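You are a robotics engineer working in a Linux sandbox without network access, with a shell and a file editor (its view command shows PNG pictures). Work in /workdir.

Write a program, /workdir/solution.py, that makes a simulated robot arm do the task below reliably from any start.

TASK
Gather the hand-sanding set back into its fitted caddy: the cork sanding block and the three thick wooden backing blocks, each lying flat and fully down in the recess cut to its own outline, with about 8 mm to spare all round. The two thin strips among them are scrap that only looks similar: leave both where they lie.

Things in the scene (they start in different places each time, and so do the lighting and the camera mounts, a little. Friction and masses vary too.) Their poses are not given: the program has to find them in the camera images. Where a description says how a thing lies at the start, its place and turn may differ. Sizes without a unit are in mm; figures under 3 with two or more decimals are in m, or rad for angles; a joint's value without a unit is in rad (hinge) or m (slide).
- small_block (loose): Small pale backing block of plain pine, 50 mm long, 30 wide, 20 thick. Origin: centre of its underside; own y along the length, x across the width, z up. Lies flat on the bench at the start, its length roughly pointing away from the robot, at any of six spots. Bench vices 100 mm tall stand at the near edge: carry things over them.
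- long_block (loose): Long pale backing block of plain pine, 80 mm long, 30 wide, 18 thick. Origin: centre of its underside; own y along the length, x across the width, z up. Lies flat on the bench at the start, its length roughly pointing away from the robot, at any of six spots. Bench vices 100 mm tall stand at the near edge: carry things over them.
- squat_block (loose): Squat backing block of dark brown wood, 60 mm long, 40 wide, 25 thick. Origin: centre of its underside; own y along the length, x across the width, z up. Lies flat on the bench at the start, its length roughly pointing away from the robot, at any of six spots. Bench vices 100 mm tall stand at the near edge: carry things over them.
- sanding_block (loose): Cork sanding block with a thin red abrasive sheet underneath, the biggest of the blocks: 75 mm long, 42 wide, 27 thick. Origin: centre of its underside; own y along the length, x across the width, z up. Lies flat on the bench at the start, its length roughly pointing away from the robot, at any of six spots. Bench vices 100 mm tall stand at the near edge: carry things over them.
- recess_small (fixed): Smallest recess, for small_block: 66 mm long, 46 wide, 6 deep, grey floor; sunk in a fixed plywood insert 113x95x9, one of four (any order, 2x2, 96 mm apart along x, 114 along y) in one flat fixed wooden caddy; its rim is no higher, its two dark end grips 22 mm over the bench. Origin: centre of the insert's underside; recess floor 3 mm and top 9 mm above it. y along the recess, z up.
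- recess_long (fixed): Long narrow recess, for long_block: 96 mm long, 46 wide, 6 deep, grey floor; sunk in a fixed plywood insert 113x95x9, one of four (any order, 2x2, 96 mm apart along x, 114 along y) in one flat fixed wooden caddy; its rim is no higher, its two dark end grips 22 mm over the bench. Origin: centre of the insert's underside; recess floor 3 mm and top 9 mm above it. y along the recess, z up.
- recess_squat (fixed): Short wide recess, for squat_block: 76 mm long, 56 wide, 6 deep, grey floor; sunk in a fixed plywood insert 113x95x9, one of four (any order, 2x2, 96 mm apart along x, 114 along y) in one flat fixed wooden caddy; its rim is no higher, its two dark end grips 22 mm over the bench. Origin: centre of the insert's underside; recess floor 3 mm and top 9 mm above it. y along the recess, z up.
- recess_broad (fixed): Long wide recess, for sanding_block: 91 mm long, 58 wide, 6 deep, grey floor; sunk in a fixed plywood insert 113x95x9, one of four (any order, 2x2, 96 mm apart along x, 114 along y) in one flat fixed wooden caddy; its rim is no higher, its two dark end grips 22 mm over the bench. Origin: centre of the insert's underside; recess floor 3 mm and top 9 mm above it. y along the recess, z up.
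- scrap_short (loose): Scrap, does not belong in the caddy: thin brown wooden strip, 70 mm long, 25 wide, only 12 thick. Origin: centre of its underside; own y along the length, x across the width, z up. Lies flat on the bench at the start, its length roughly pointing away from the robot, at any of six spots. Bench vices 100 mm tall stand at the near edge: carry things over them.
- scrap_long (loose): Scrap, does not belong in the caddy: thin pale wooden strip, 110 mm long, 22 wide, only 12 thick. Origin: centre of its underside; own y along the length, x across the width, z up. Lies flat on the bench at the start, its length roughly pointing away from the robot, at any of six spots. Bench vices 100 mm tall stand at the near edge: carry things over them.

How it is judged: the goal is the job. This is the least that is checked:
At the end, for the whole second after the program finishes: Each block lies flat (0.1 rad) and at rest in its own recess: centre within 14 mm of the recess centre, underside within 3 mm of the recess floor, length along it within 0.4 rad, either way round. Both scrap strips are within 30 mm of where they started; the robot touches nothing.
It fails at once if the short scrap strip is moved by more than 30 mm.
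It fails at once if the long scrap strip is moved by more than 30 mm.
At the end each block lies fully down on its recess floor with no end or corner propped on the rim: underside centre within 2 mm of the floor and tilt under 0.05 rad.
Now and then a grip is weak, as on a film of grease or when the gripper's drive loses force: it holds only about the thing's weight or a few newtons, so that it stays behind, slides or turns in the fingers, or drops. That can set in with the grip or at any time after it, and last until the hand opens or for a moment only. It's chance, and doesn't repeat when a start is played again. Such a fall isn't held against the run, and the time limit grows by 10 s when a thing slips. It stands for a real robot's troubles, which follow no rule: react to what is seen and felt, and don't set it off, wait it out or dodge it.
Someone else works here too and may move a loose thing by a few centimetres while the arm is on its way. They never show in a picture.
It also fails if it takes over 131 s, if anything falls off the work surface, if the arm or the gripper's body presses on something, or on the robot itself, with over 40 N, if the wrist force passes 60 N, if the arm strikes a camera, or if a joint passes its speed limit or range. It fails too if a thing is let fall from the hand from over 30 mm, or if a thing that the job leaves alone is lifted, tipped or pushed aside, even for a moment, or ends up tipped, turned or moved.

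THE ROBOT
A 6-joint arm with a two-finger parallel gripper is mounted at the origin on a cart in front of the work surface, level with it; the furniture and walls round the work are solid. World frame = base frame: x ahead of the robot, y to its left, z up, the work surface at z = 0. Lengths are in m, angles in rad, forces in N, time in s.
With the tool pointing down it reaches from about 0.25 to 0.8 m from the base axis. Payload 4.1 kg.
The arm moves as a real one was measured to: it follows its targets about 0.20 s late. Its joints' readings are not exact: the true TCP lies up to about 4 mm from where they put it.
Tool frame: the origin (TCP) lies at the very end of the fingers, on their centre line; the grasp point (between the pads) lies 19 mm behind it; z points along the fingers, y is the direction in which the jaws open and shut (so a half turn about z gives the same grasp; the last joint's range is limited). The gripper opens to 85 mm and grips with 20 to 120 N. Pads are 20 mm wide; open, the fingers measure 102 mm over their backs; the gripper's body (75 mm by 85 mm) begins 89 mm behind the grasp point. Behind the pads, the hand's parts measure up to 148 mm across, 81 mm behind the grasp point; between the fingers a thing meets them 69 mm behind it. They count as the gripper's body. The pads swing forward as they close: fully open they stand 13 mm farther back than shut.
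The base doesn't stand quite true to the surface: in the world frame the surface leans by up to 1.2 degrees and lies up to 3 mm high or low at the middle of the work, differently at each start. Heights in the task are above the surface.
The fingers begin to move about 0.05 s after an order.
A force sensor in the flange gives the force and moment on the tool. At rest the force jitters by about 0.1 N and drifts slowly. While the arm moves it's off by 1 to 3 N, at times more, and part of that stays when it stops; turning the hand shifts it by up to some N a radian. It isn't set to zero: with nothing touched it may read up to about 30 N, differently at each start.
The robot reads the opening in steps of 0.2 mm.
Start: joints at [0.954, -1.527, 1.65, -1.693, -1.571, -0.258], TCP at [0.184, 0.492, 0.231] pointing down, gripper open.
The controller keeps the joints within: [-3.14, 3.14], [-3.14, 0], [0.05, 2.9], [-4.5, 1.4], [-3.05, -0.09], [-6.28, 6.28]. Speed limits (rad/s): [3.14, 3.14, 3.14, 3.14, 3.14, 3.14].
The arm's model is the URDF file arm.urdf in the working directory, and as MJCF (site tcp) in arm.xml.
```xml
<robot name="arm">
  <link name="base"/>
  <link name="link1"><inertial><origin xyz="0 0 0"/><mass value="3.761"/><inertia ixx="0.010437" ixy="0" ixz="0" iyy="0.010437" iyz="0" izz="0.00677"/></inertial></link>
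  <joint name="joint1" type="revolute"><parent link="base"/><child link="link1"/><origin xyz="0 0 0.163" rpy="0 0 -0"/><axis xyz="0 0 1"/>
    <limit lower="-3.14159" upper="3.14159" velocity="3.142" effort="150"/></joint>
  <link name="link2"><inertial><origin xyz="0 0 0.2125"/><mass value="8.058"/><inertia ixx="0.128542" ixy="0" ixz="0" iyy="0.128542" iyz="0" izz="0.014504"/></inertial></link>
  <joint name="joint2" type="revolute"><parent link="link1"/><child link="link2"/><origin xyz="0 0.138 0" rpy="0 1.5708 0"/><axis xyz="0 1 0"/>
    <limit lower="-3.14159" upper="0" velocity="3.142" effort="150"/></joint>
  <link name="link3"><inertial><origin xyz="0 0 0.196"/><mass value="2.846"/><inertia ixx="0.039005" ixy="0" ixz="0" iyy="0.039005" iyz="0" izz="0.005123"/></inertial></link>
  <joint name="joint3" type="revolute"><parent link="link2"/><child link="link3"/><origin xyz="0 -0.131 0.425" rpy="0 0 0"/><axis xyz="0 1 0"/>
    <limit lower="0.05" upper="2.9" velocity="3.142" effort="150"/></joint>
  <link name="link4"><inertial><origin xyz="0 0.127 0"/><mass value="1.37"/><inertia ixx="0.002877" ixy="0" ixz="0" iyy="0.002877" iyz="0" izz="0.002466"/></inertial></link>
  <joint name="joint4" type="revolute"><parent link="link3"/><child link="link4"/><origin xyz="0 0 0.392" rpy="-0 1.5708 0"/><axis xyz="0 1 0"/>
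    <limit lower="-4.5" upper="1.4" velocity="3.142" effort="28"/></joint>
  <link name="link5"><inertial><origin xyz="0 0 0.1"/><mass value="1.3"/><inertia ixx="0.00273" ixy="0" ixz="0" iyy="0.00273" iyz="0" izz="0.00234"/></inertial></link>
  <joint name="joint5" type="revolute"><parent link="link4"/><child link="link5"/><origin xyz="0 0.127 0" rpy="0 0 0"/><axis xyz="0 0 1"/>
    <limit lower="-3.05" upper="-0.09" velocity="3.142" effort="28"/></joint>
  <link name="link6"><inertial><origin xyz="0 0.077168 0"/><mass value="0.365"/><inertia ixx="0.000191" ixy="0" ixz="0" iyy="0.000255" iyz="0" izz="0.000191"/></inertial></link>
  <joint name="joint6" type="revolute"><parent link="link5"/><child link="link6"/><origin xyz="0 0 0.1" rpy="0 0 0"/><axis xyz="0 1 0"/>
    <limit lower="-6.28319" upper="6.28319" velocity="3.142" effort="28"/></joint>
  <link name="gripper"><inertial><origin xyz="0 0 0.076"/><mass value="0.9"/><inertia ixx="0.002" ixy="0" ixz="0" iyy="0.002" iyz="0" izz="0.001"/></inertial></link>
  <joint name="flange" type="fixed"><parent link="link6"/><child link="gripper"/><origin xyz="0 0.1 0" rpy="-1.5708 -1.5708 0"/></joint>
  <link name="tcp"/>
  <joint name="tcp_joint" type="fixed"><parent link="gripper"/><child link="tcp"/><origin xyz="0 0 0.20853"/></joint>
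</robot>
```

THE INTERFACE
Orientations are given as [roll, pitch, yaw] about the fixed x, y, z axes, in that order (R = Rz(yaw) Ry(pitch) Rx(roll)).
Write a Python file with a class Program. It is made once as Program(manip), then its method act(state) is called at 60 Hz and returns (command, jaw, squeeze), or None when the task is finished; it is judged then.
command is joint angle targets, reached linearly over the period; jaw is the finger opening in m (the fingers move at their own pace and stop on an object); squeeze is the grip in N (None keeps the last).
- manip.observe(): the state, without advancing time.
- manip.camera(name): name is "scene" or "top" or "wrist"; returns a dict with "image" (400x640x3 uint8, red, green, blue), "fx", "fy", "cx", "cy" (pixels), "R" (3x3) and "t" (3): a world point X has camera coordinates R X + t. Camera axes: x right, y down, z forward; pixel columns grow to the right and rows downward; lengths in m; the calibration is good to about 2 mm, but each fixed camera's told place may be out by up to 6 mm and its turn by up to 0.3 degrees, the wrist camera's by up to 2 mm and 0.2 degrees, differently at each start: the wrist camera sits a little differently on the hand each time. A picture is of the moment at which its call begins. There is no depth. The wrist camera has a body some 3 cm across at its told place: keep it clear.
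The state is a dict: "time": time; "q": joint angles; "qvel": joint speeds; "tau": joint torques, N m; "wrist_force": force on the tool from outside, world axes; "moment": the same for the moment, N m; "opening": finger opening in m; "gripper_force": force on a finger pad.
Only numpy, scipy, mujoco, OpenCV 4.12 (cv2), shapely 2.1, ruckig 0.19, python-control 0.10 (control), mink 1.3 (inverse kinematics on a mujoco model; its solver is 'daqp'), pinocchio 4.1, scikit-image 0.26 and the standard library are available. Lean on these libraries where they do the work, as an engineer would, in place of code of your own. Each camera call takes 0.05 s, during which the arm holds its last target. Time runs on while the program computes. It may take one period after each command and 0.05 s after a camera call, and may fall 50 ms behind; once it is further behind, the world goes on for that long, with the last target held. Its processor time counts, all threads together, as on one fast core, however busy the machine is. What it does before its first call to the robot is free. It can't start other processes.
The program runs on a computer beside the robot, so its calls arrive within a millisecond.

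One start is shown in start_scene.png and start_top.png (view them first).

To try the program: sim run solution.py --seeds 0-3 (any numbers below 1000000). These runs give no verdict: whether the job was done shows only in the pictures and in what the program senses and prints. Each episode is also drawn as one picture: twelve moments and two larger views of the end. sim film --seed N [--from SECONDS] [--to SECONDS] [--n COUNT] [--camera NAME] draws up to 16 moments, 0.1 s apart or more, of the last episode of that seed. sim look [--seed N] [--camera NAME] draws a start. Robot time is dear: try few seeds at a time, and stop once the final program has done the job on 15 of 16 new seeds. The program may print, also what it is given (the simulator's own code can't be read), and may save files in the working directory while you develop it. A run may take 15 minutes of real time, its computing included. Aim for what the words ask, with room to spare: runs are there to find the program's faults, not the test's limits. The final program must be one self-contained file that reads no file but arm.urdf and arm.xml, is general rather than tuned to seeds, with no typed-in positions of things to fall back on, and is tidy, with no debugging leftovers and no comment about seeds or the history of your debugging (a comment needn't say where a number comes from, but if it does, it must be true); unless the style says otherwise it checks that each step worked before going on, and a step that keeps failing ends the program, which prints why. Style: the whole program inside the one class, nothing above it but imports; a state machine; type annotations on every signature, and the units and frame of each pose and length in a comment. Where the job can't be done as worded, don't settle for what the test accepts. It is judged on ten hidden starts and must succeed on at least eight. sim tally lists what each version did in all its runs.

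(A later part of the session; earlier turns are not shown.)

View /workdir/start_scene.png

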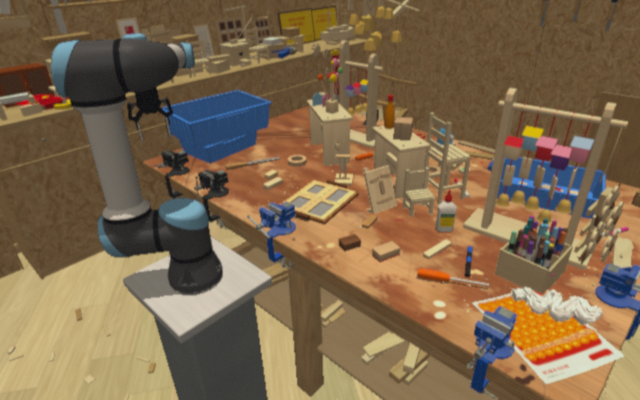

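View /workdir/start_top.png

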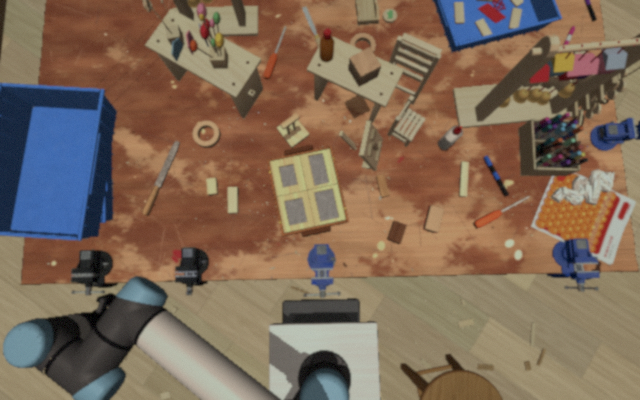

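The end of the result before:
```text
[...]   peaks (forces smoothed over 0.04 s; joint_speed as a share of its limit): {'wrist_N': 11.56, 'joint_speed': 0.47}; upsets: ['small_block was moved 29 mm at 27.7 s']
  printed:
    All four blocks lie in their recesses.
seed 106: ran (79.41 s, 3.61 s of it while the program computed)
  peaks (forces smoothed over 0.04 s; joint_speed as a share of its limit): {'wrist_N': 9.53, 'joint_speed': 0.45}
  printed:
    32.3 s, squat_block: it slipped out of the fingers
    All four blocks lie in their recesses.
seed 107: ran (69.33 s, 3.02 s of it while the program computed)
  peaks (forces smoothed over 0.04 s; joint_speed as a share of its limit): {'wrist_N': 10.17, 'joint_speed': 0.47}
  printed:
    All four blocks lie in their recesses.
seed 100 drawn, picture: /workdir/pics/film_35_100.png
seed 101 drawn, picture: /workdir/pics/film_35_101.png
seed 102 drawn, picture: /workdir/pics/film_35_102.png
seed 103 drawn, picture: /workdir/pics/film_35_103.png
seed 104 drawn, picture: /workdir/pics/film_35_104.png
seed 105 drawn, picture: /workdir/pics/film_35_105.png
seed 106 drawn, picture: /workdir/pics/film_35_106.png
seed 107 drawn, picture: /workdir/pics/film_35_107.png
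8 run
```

```bash
cd /workdir; sim run solution.py --seeds 108-115 | grep -v drawn; python - <<'E'
import cv2,glob,numpy as np
for k,rng in enumerate((range(100,108),range(108,116))):
    ims=[]
    for s in rng:
        f=sorted(glob.glob(f'/workdir/pics/film_*_{s}.png'))[-1]; im=cv2.imread(f)[675:]
        a=im[40:340,130:500]; b=im[100:400,720:1110]; t=np.hstack([a,b]); cv2.putText(t,str(s),(0,22),0,.8,(255,255,255),2); ims.append(t)
    cv2.imwrite(f'/workdir/data/end{k}.png',cv2.resize(np.vstack([np.hstack(ims[i:i+2]) for i in range(0,8,2)]),None,fx=1.25,fy=1.25))
E
```

View /workdir/data/end0.png

View /workdir/data/end1.png

```text
seed 108: ran (89.23 s, 6.62 s of it while the program computed)
  peaks (forces smoothed over 0.04 s; joint_speed as a share of its limit): {'wrist_N': 16.76, 'joint_speed': 0.54}; upsets: ['small_block was moved 27 mm at 6.8 s']
  printed:
    10.8 s, survey: small_block not found
    43.2 s, squat_block: the hand met something on the way down
    All four blocks lie in their recesses.
seed 109: ran (68.18 s, 3.13 s of it while the program computed)
  peaks (forces smoothed over 0.04 s; joint_speed as a share of its limit): {'wrist_N': 17.23, 'joint_speed': 0.46}
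  printed:
    All four blocks lie in their recesses.
seed 110: ran (69.05 s, 2.98 s of it while the program computed)
  peaks (forces smoothed over 0.04 s; joint_speed as a share of its limit): {'wrist_N': 11.22, 'joint_speed': 0.55}
  printed:
    All four blocks lie in their recesses.
seed 111: ran (81.16 s, 6.12 s of it while the program computed)
  peaks (forces smoothed over 0.04 s; joint_speed as a share of its limit): {'wrist_N': 12.88, 'joint_speed': 0.45}
  printed:
    10.8 s, survey: squat_block not found
    All four blocks lie in their recesses.
seed 112: ran (69.19 s, 3.04 s of it while the program computed)
  peaks (forces smoothed over 0.04 s; joint_speed as a share of its limit): {'wrist_N': 14.84, 'joint_speed': 0.59}
  printed:
    All four blocks lie in their recesses.
seed 113: ran (78.7 s, 3.42 s of it while the program computed)
  peaks (forces smoothed over 0.04 s; joint_speed as a share of its limit): {'wrist_N': 11.49, 'joint_speed': 0.45}
  printed:
    33.8 s, sanding_block: it slipped out of the fingers
    All four blocks lie in their recesses.
seed 114: ran (75.94 s, 3.27 s of it while the program computed)
  peaks (forces smoothed over 0.04 s; joint_speed as a share of its limit): {'wrist_N': 26.12, 'joint_speed': 0.53}
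  printed:
    32.2 s, squat_block: it slipped out of the fingers
    All four blocks lie in their recesses.
seed 115: ran (70.55 s, 3.07 s of it while the program computed)
  peaks (forces smoothed over 0.04 s; joint_speed as a share of its limit): {'wrist_N': 24.56, 'joint_speed': 0.45}
  printed:
    All four blocks lie in their recesses.
8 run
```

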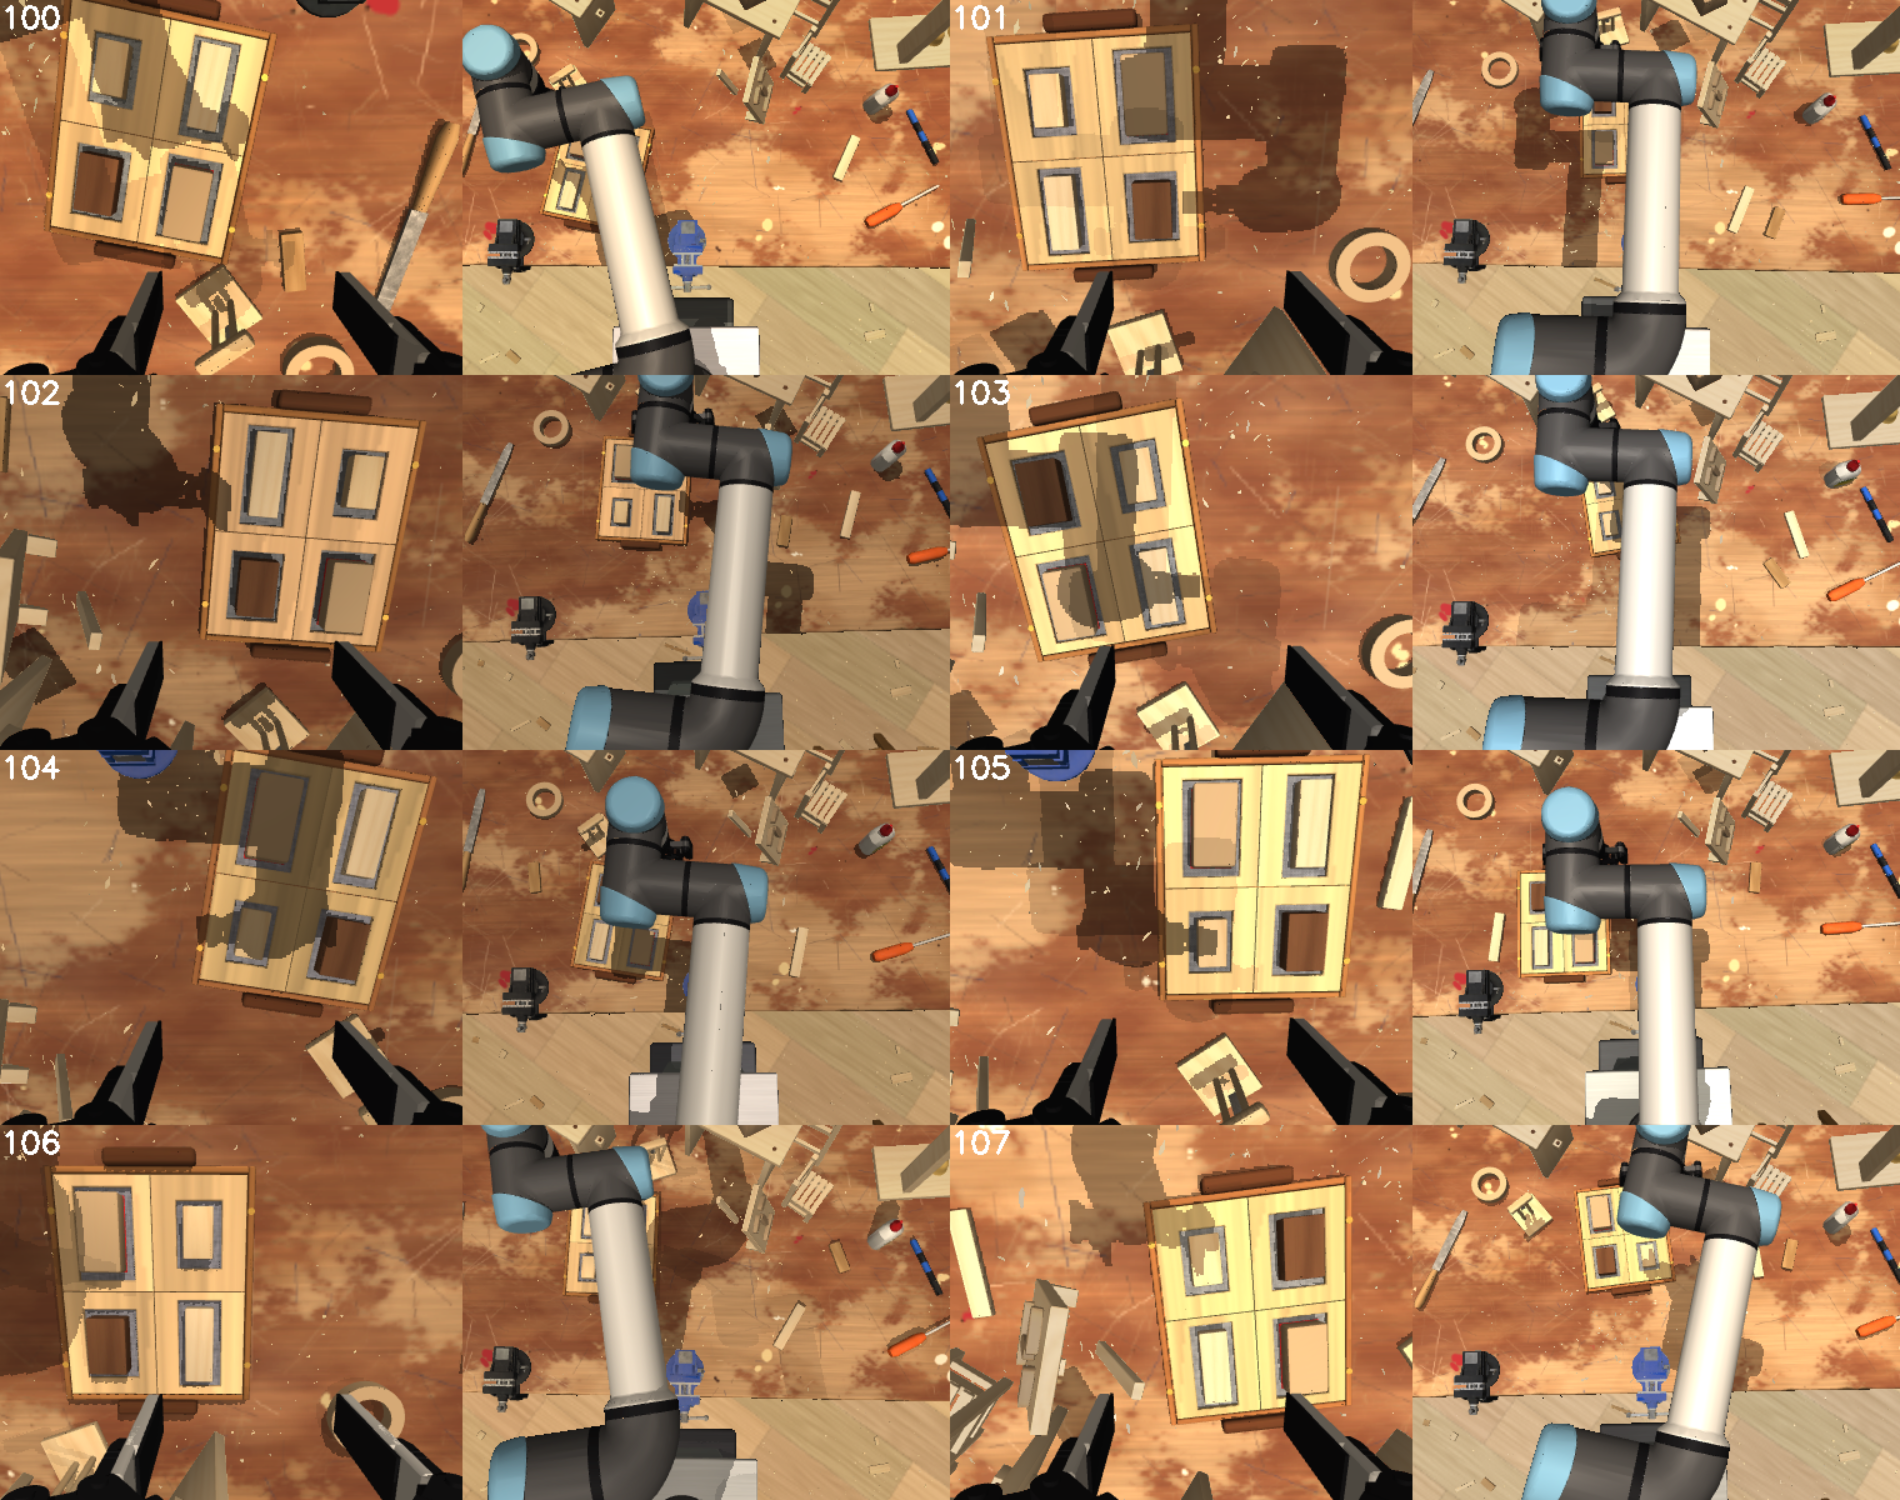

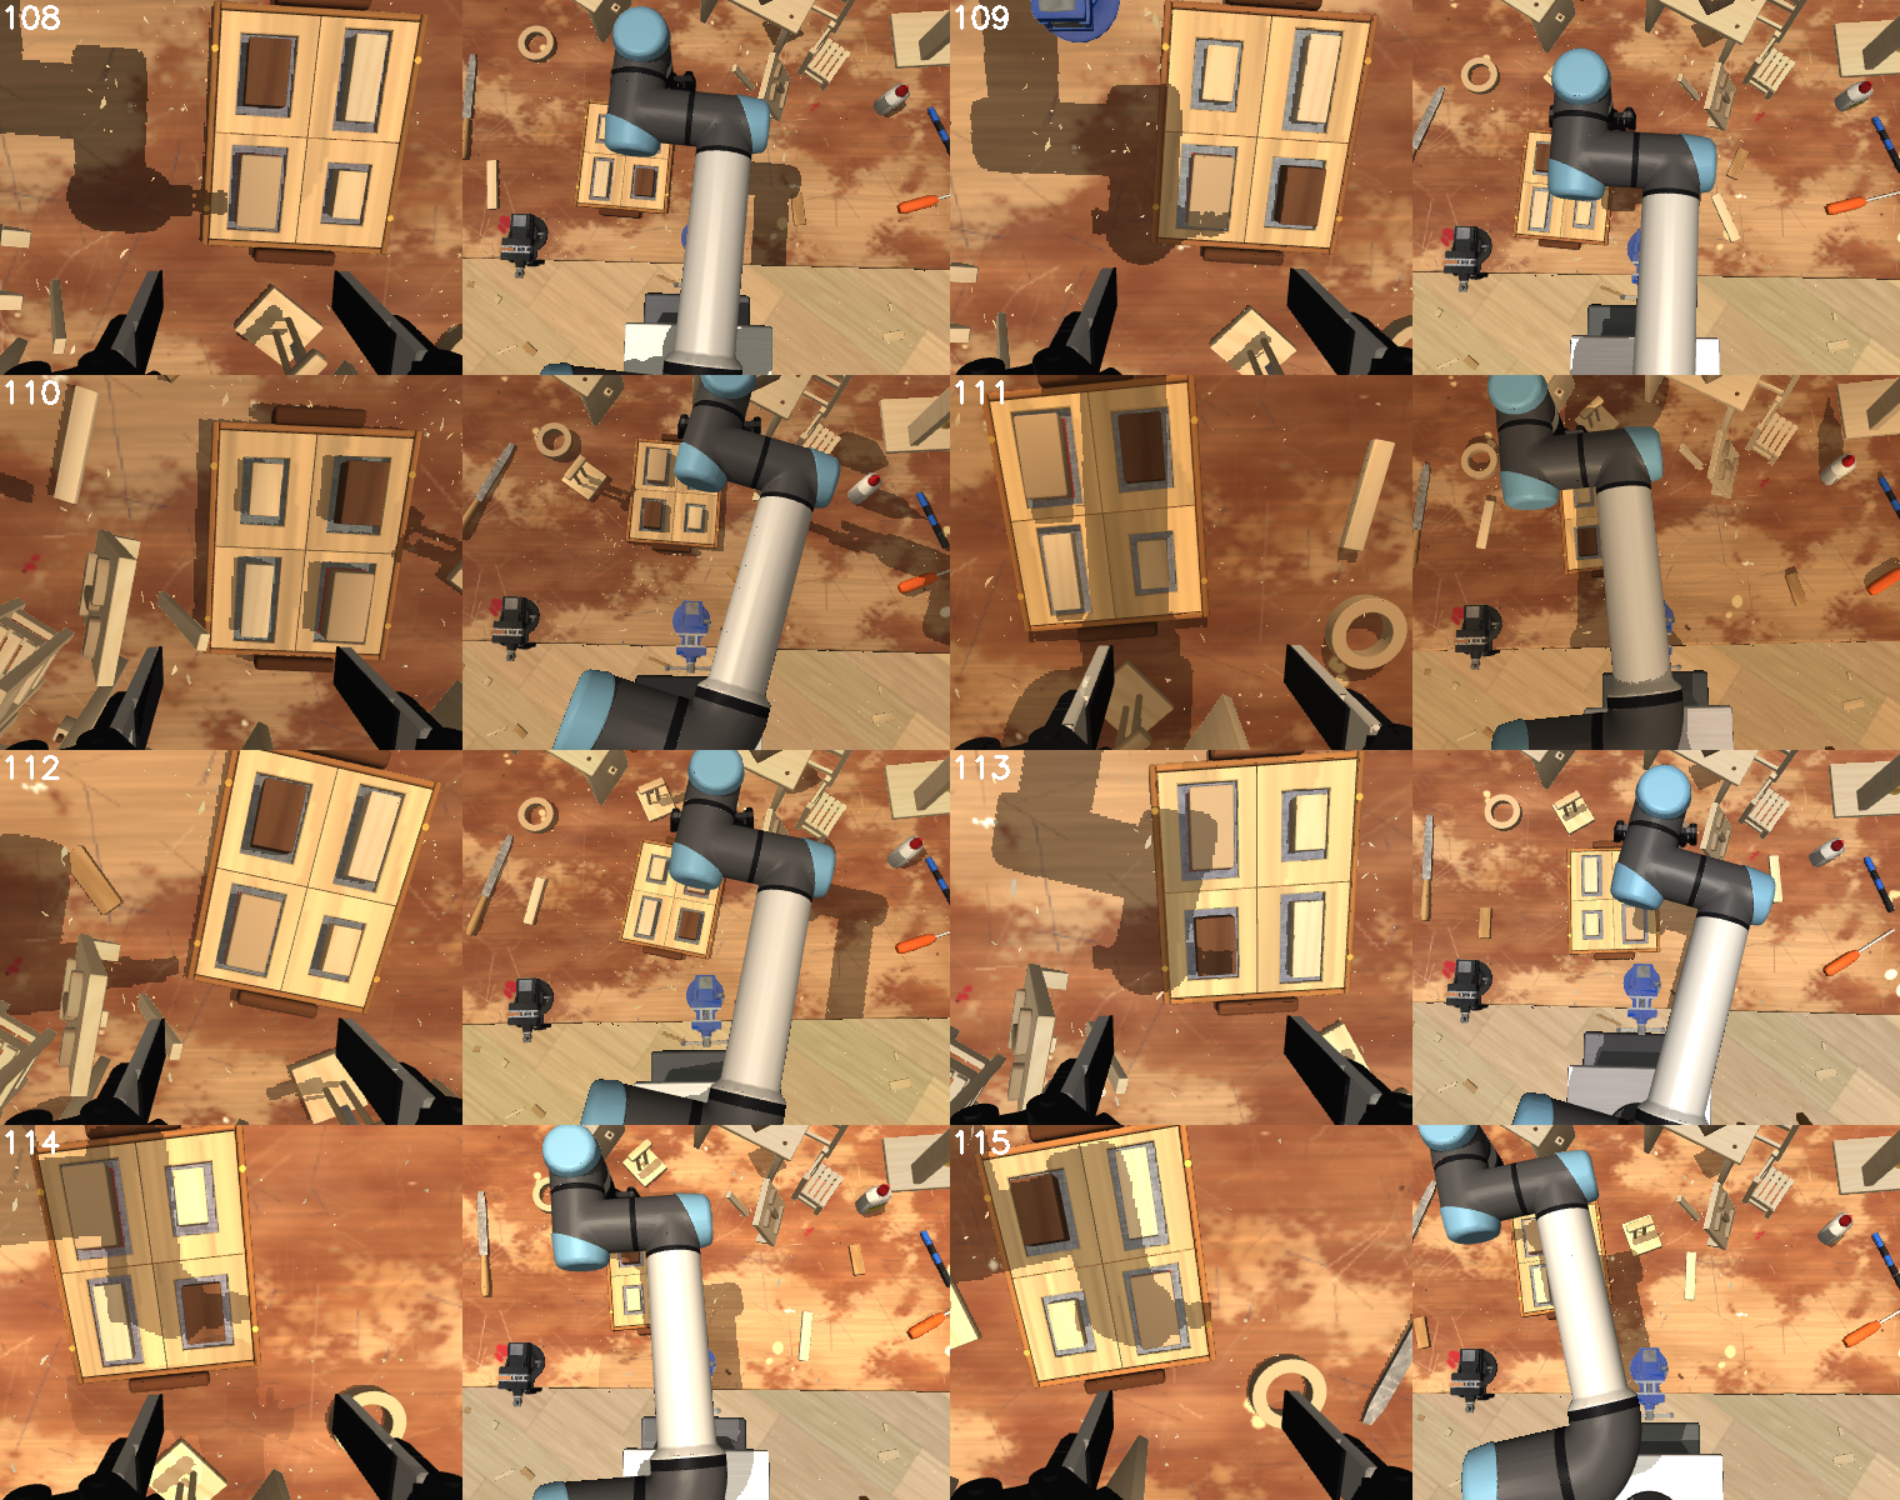

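```bash
cd /workdir; sim film --seed 108 --from 41 --to 53 --n 12 --camera wrist; sim film --seed 114 --from 29 --to 40 --n 12 --camera wrist; sim tally | tail -30; ls pics/part*
```

View /workdir/pics/part_2_108.png

View /workdir/pics/part_3_114.png

```text
picture: /workdir/pics/part_2_108.png
picture: /workdir/pics/part_3_114.png
version 1, dev/probe.py: 1 runs, on seeds 0; peak wrist force 0 N, highest fall 0 mm, largest shift of a thing to be left alone 0 mm
version 2, dev/survey.py: 4 runs, on seeds 0-3; peak wrist force 1 N, highest fall 0 mm, largest shift of a thing to be left alone 0 mm
version 3, dev/logged.py: 2 runs, on seeds 2-3; peak wrist force 12 N, highest fall 0 mm, largest shift of a thing to be left alone 0 mm
version 4, dev/logged.py: 4 runs, on seeds 1,4-6; peak wrist force 16 N, highest fall 0 mm, largest shift of a thing to be left alone 0 mm
version 5, dev/logged.py: 3 runs, on seeds 7-9; peak wrist force 14 N, highest fall 8 mm, largest shift of a thing to be left alone 0 mm
version 6, dev/logged.py: 6 runs, on seeds 7,20-21,23-24,36; peak wrist force 45 N, highest fall 2 mm, largest shift of a thing to be left alone 0 mm
version 7, dev/logged.py: 4 runs, on seeds 7,19,30,33; peak wrist force 13 N, highest fall 1 mm, largest shift of a thing to be left alone 0 mm
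version 8, dev/logged.py: 2 runs, on seeds 29,31; peak wrist force 10 N, highest fall 6 mm, largest shift of a thing to be left alone 1 mm
version 9, dev/logged.py: 1 runs, on seeds 29; peak wrist force 14 N, highest fall 6 mm, largest shift of a thing to be left alone 1 mm
version 10, solution.py as it stands: 16 runs, on seeds 100-115; peak wrist force 26 N, highest fall 91 mm, largest shift of a thing to be left alone 0 mm
pics/part_0_7.png
pics/part_1_7.png
pics/part_2_108.png
pics/part_3_114.png
```

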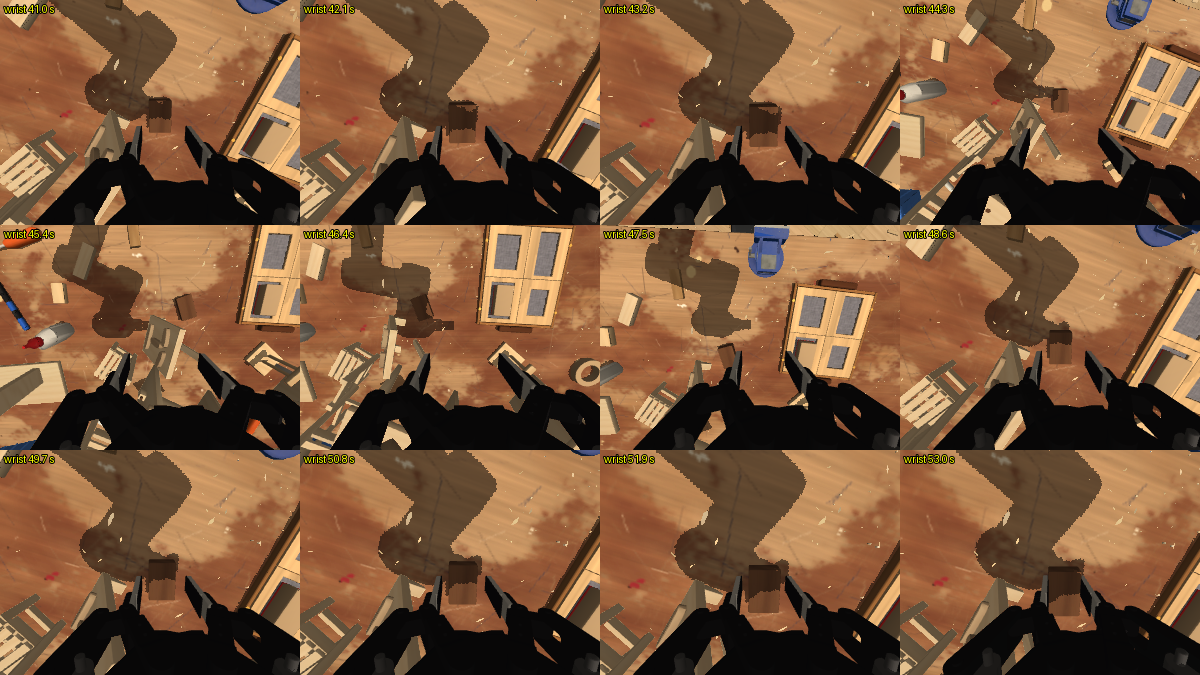

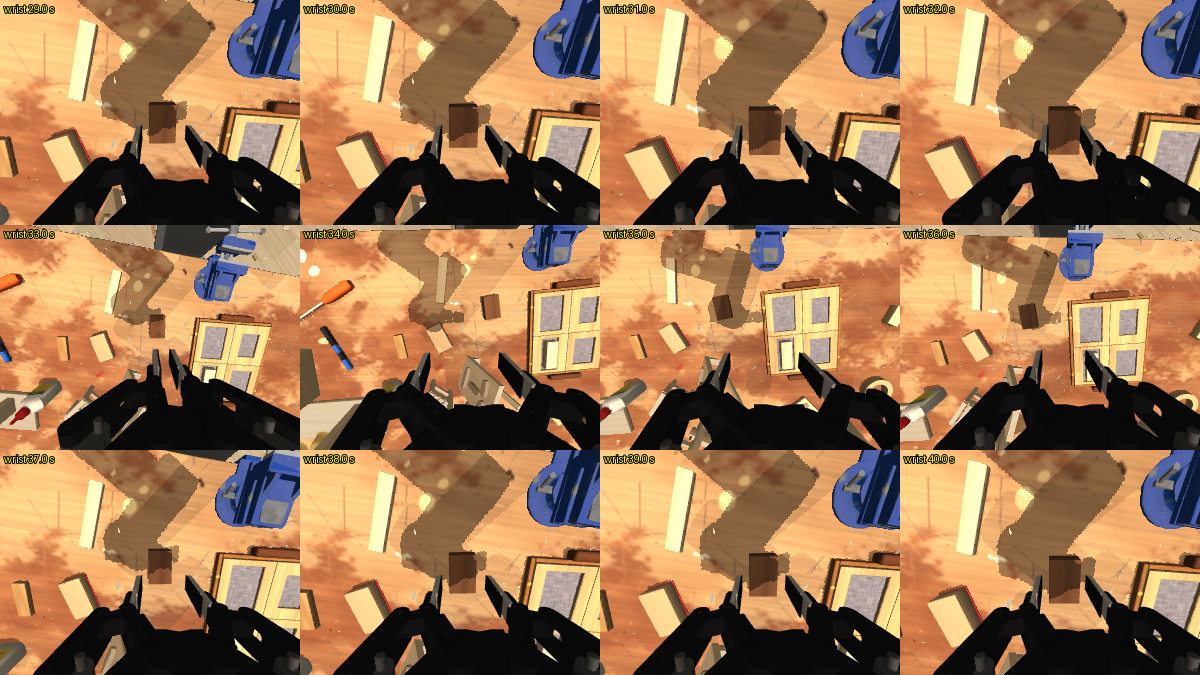

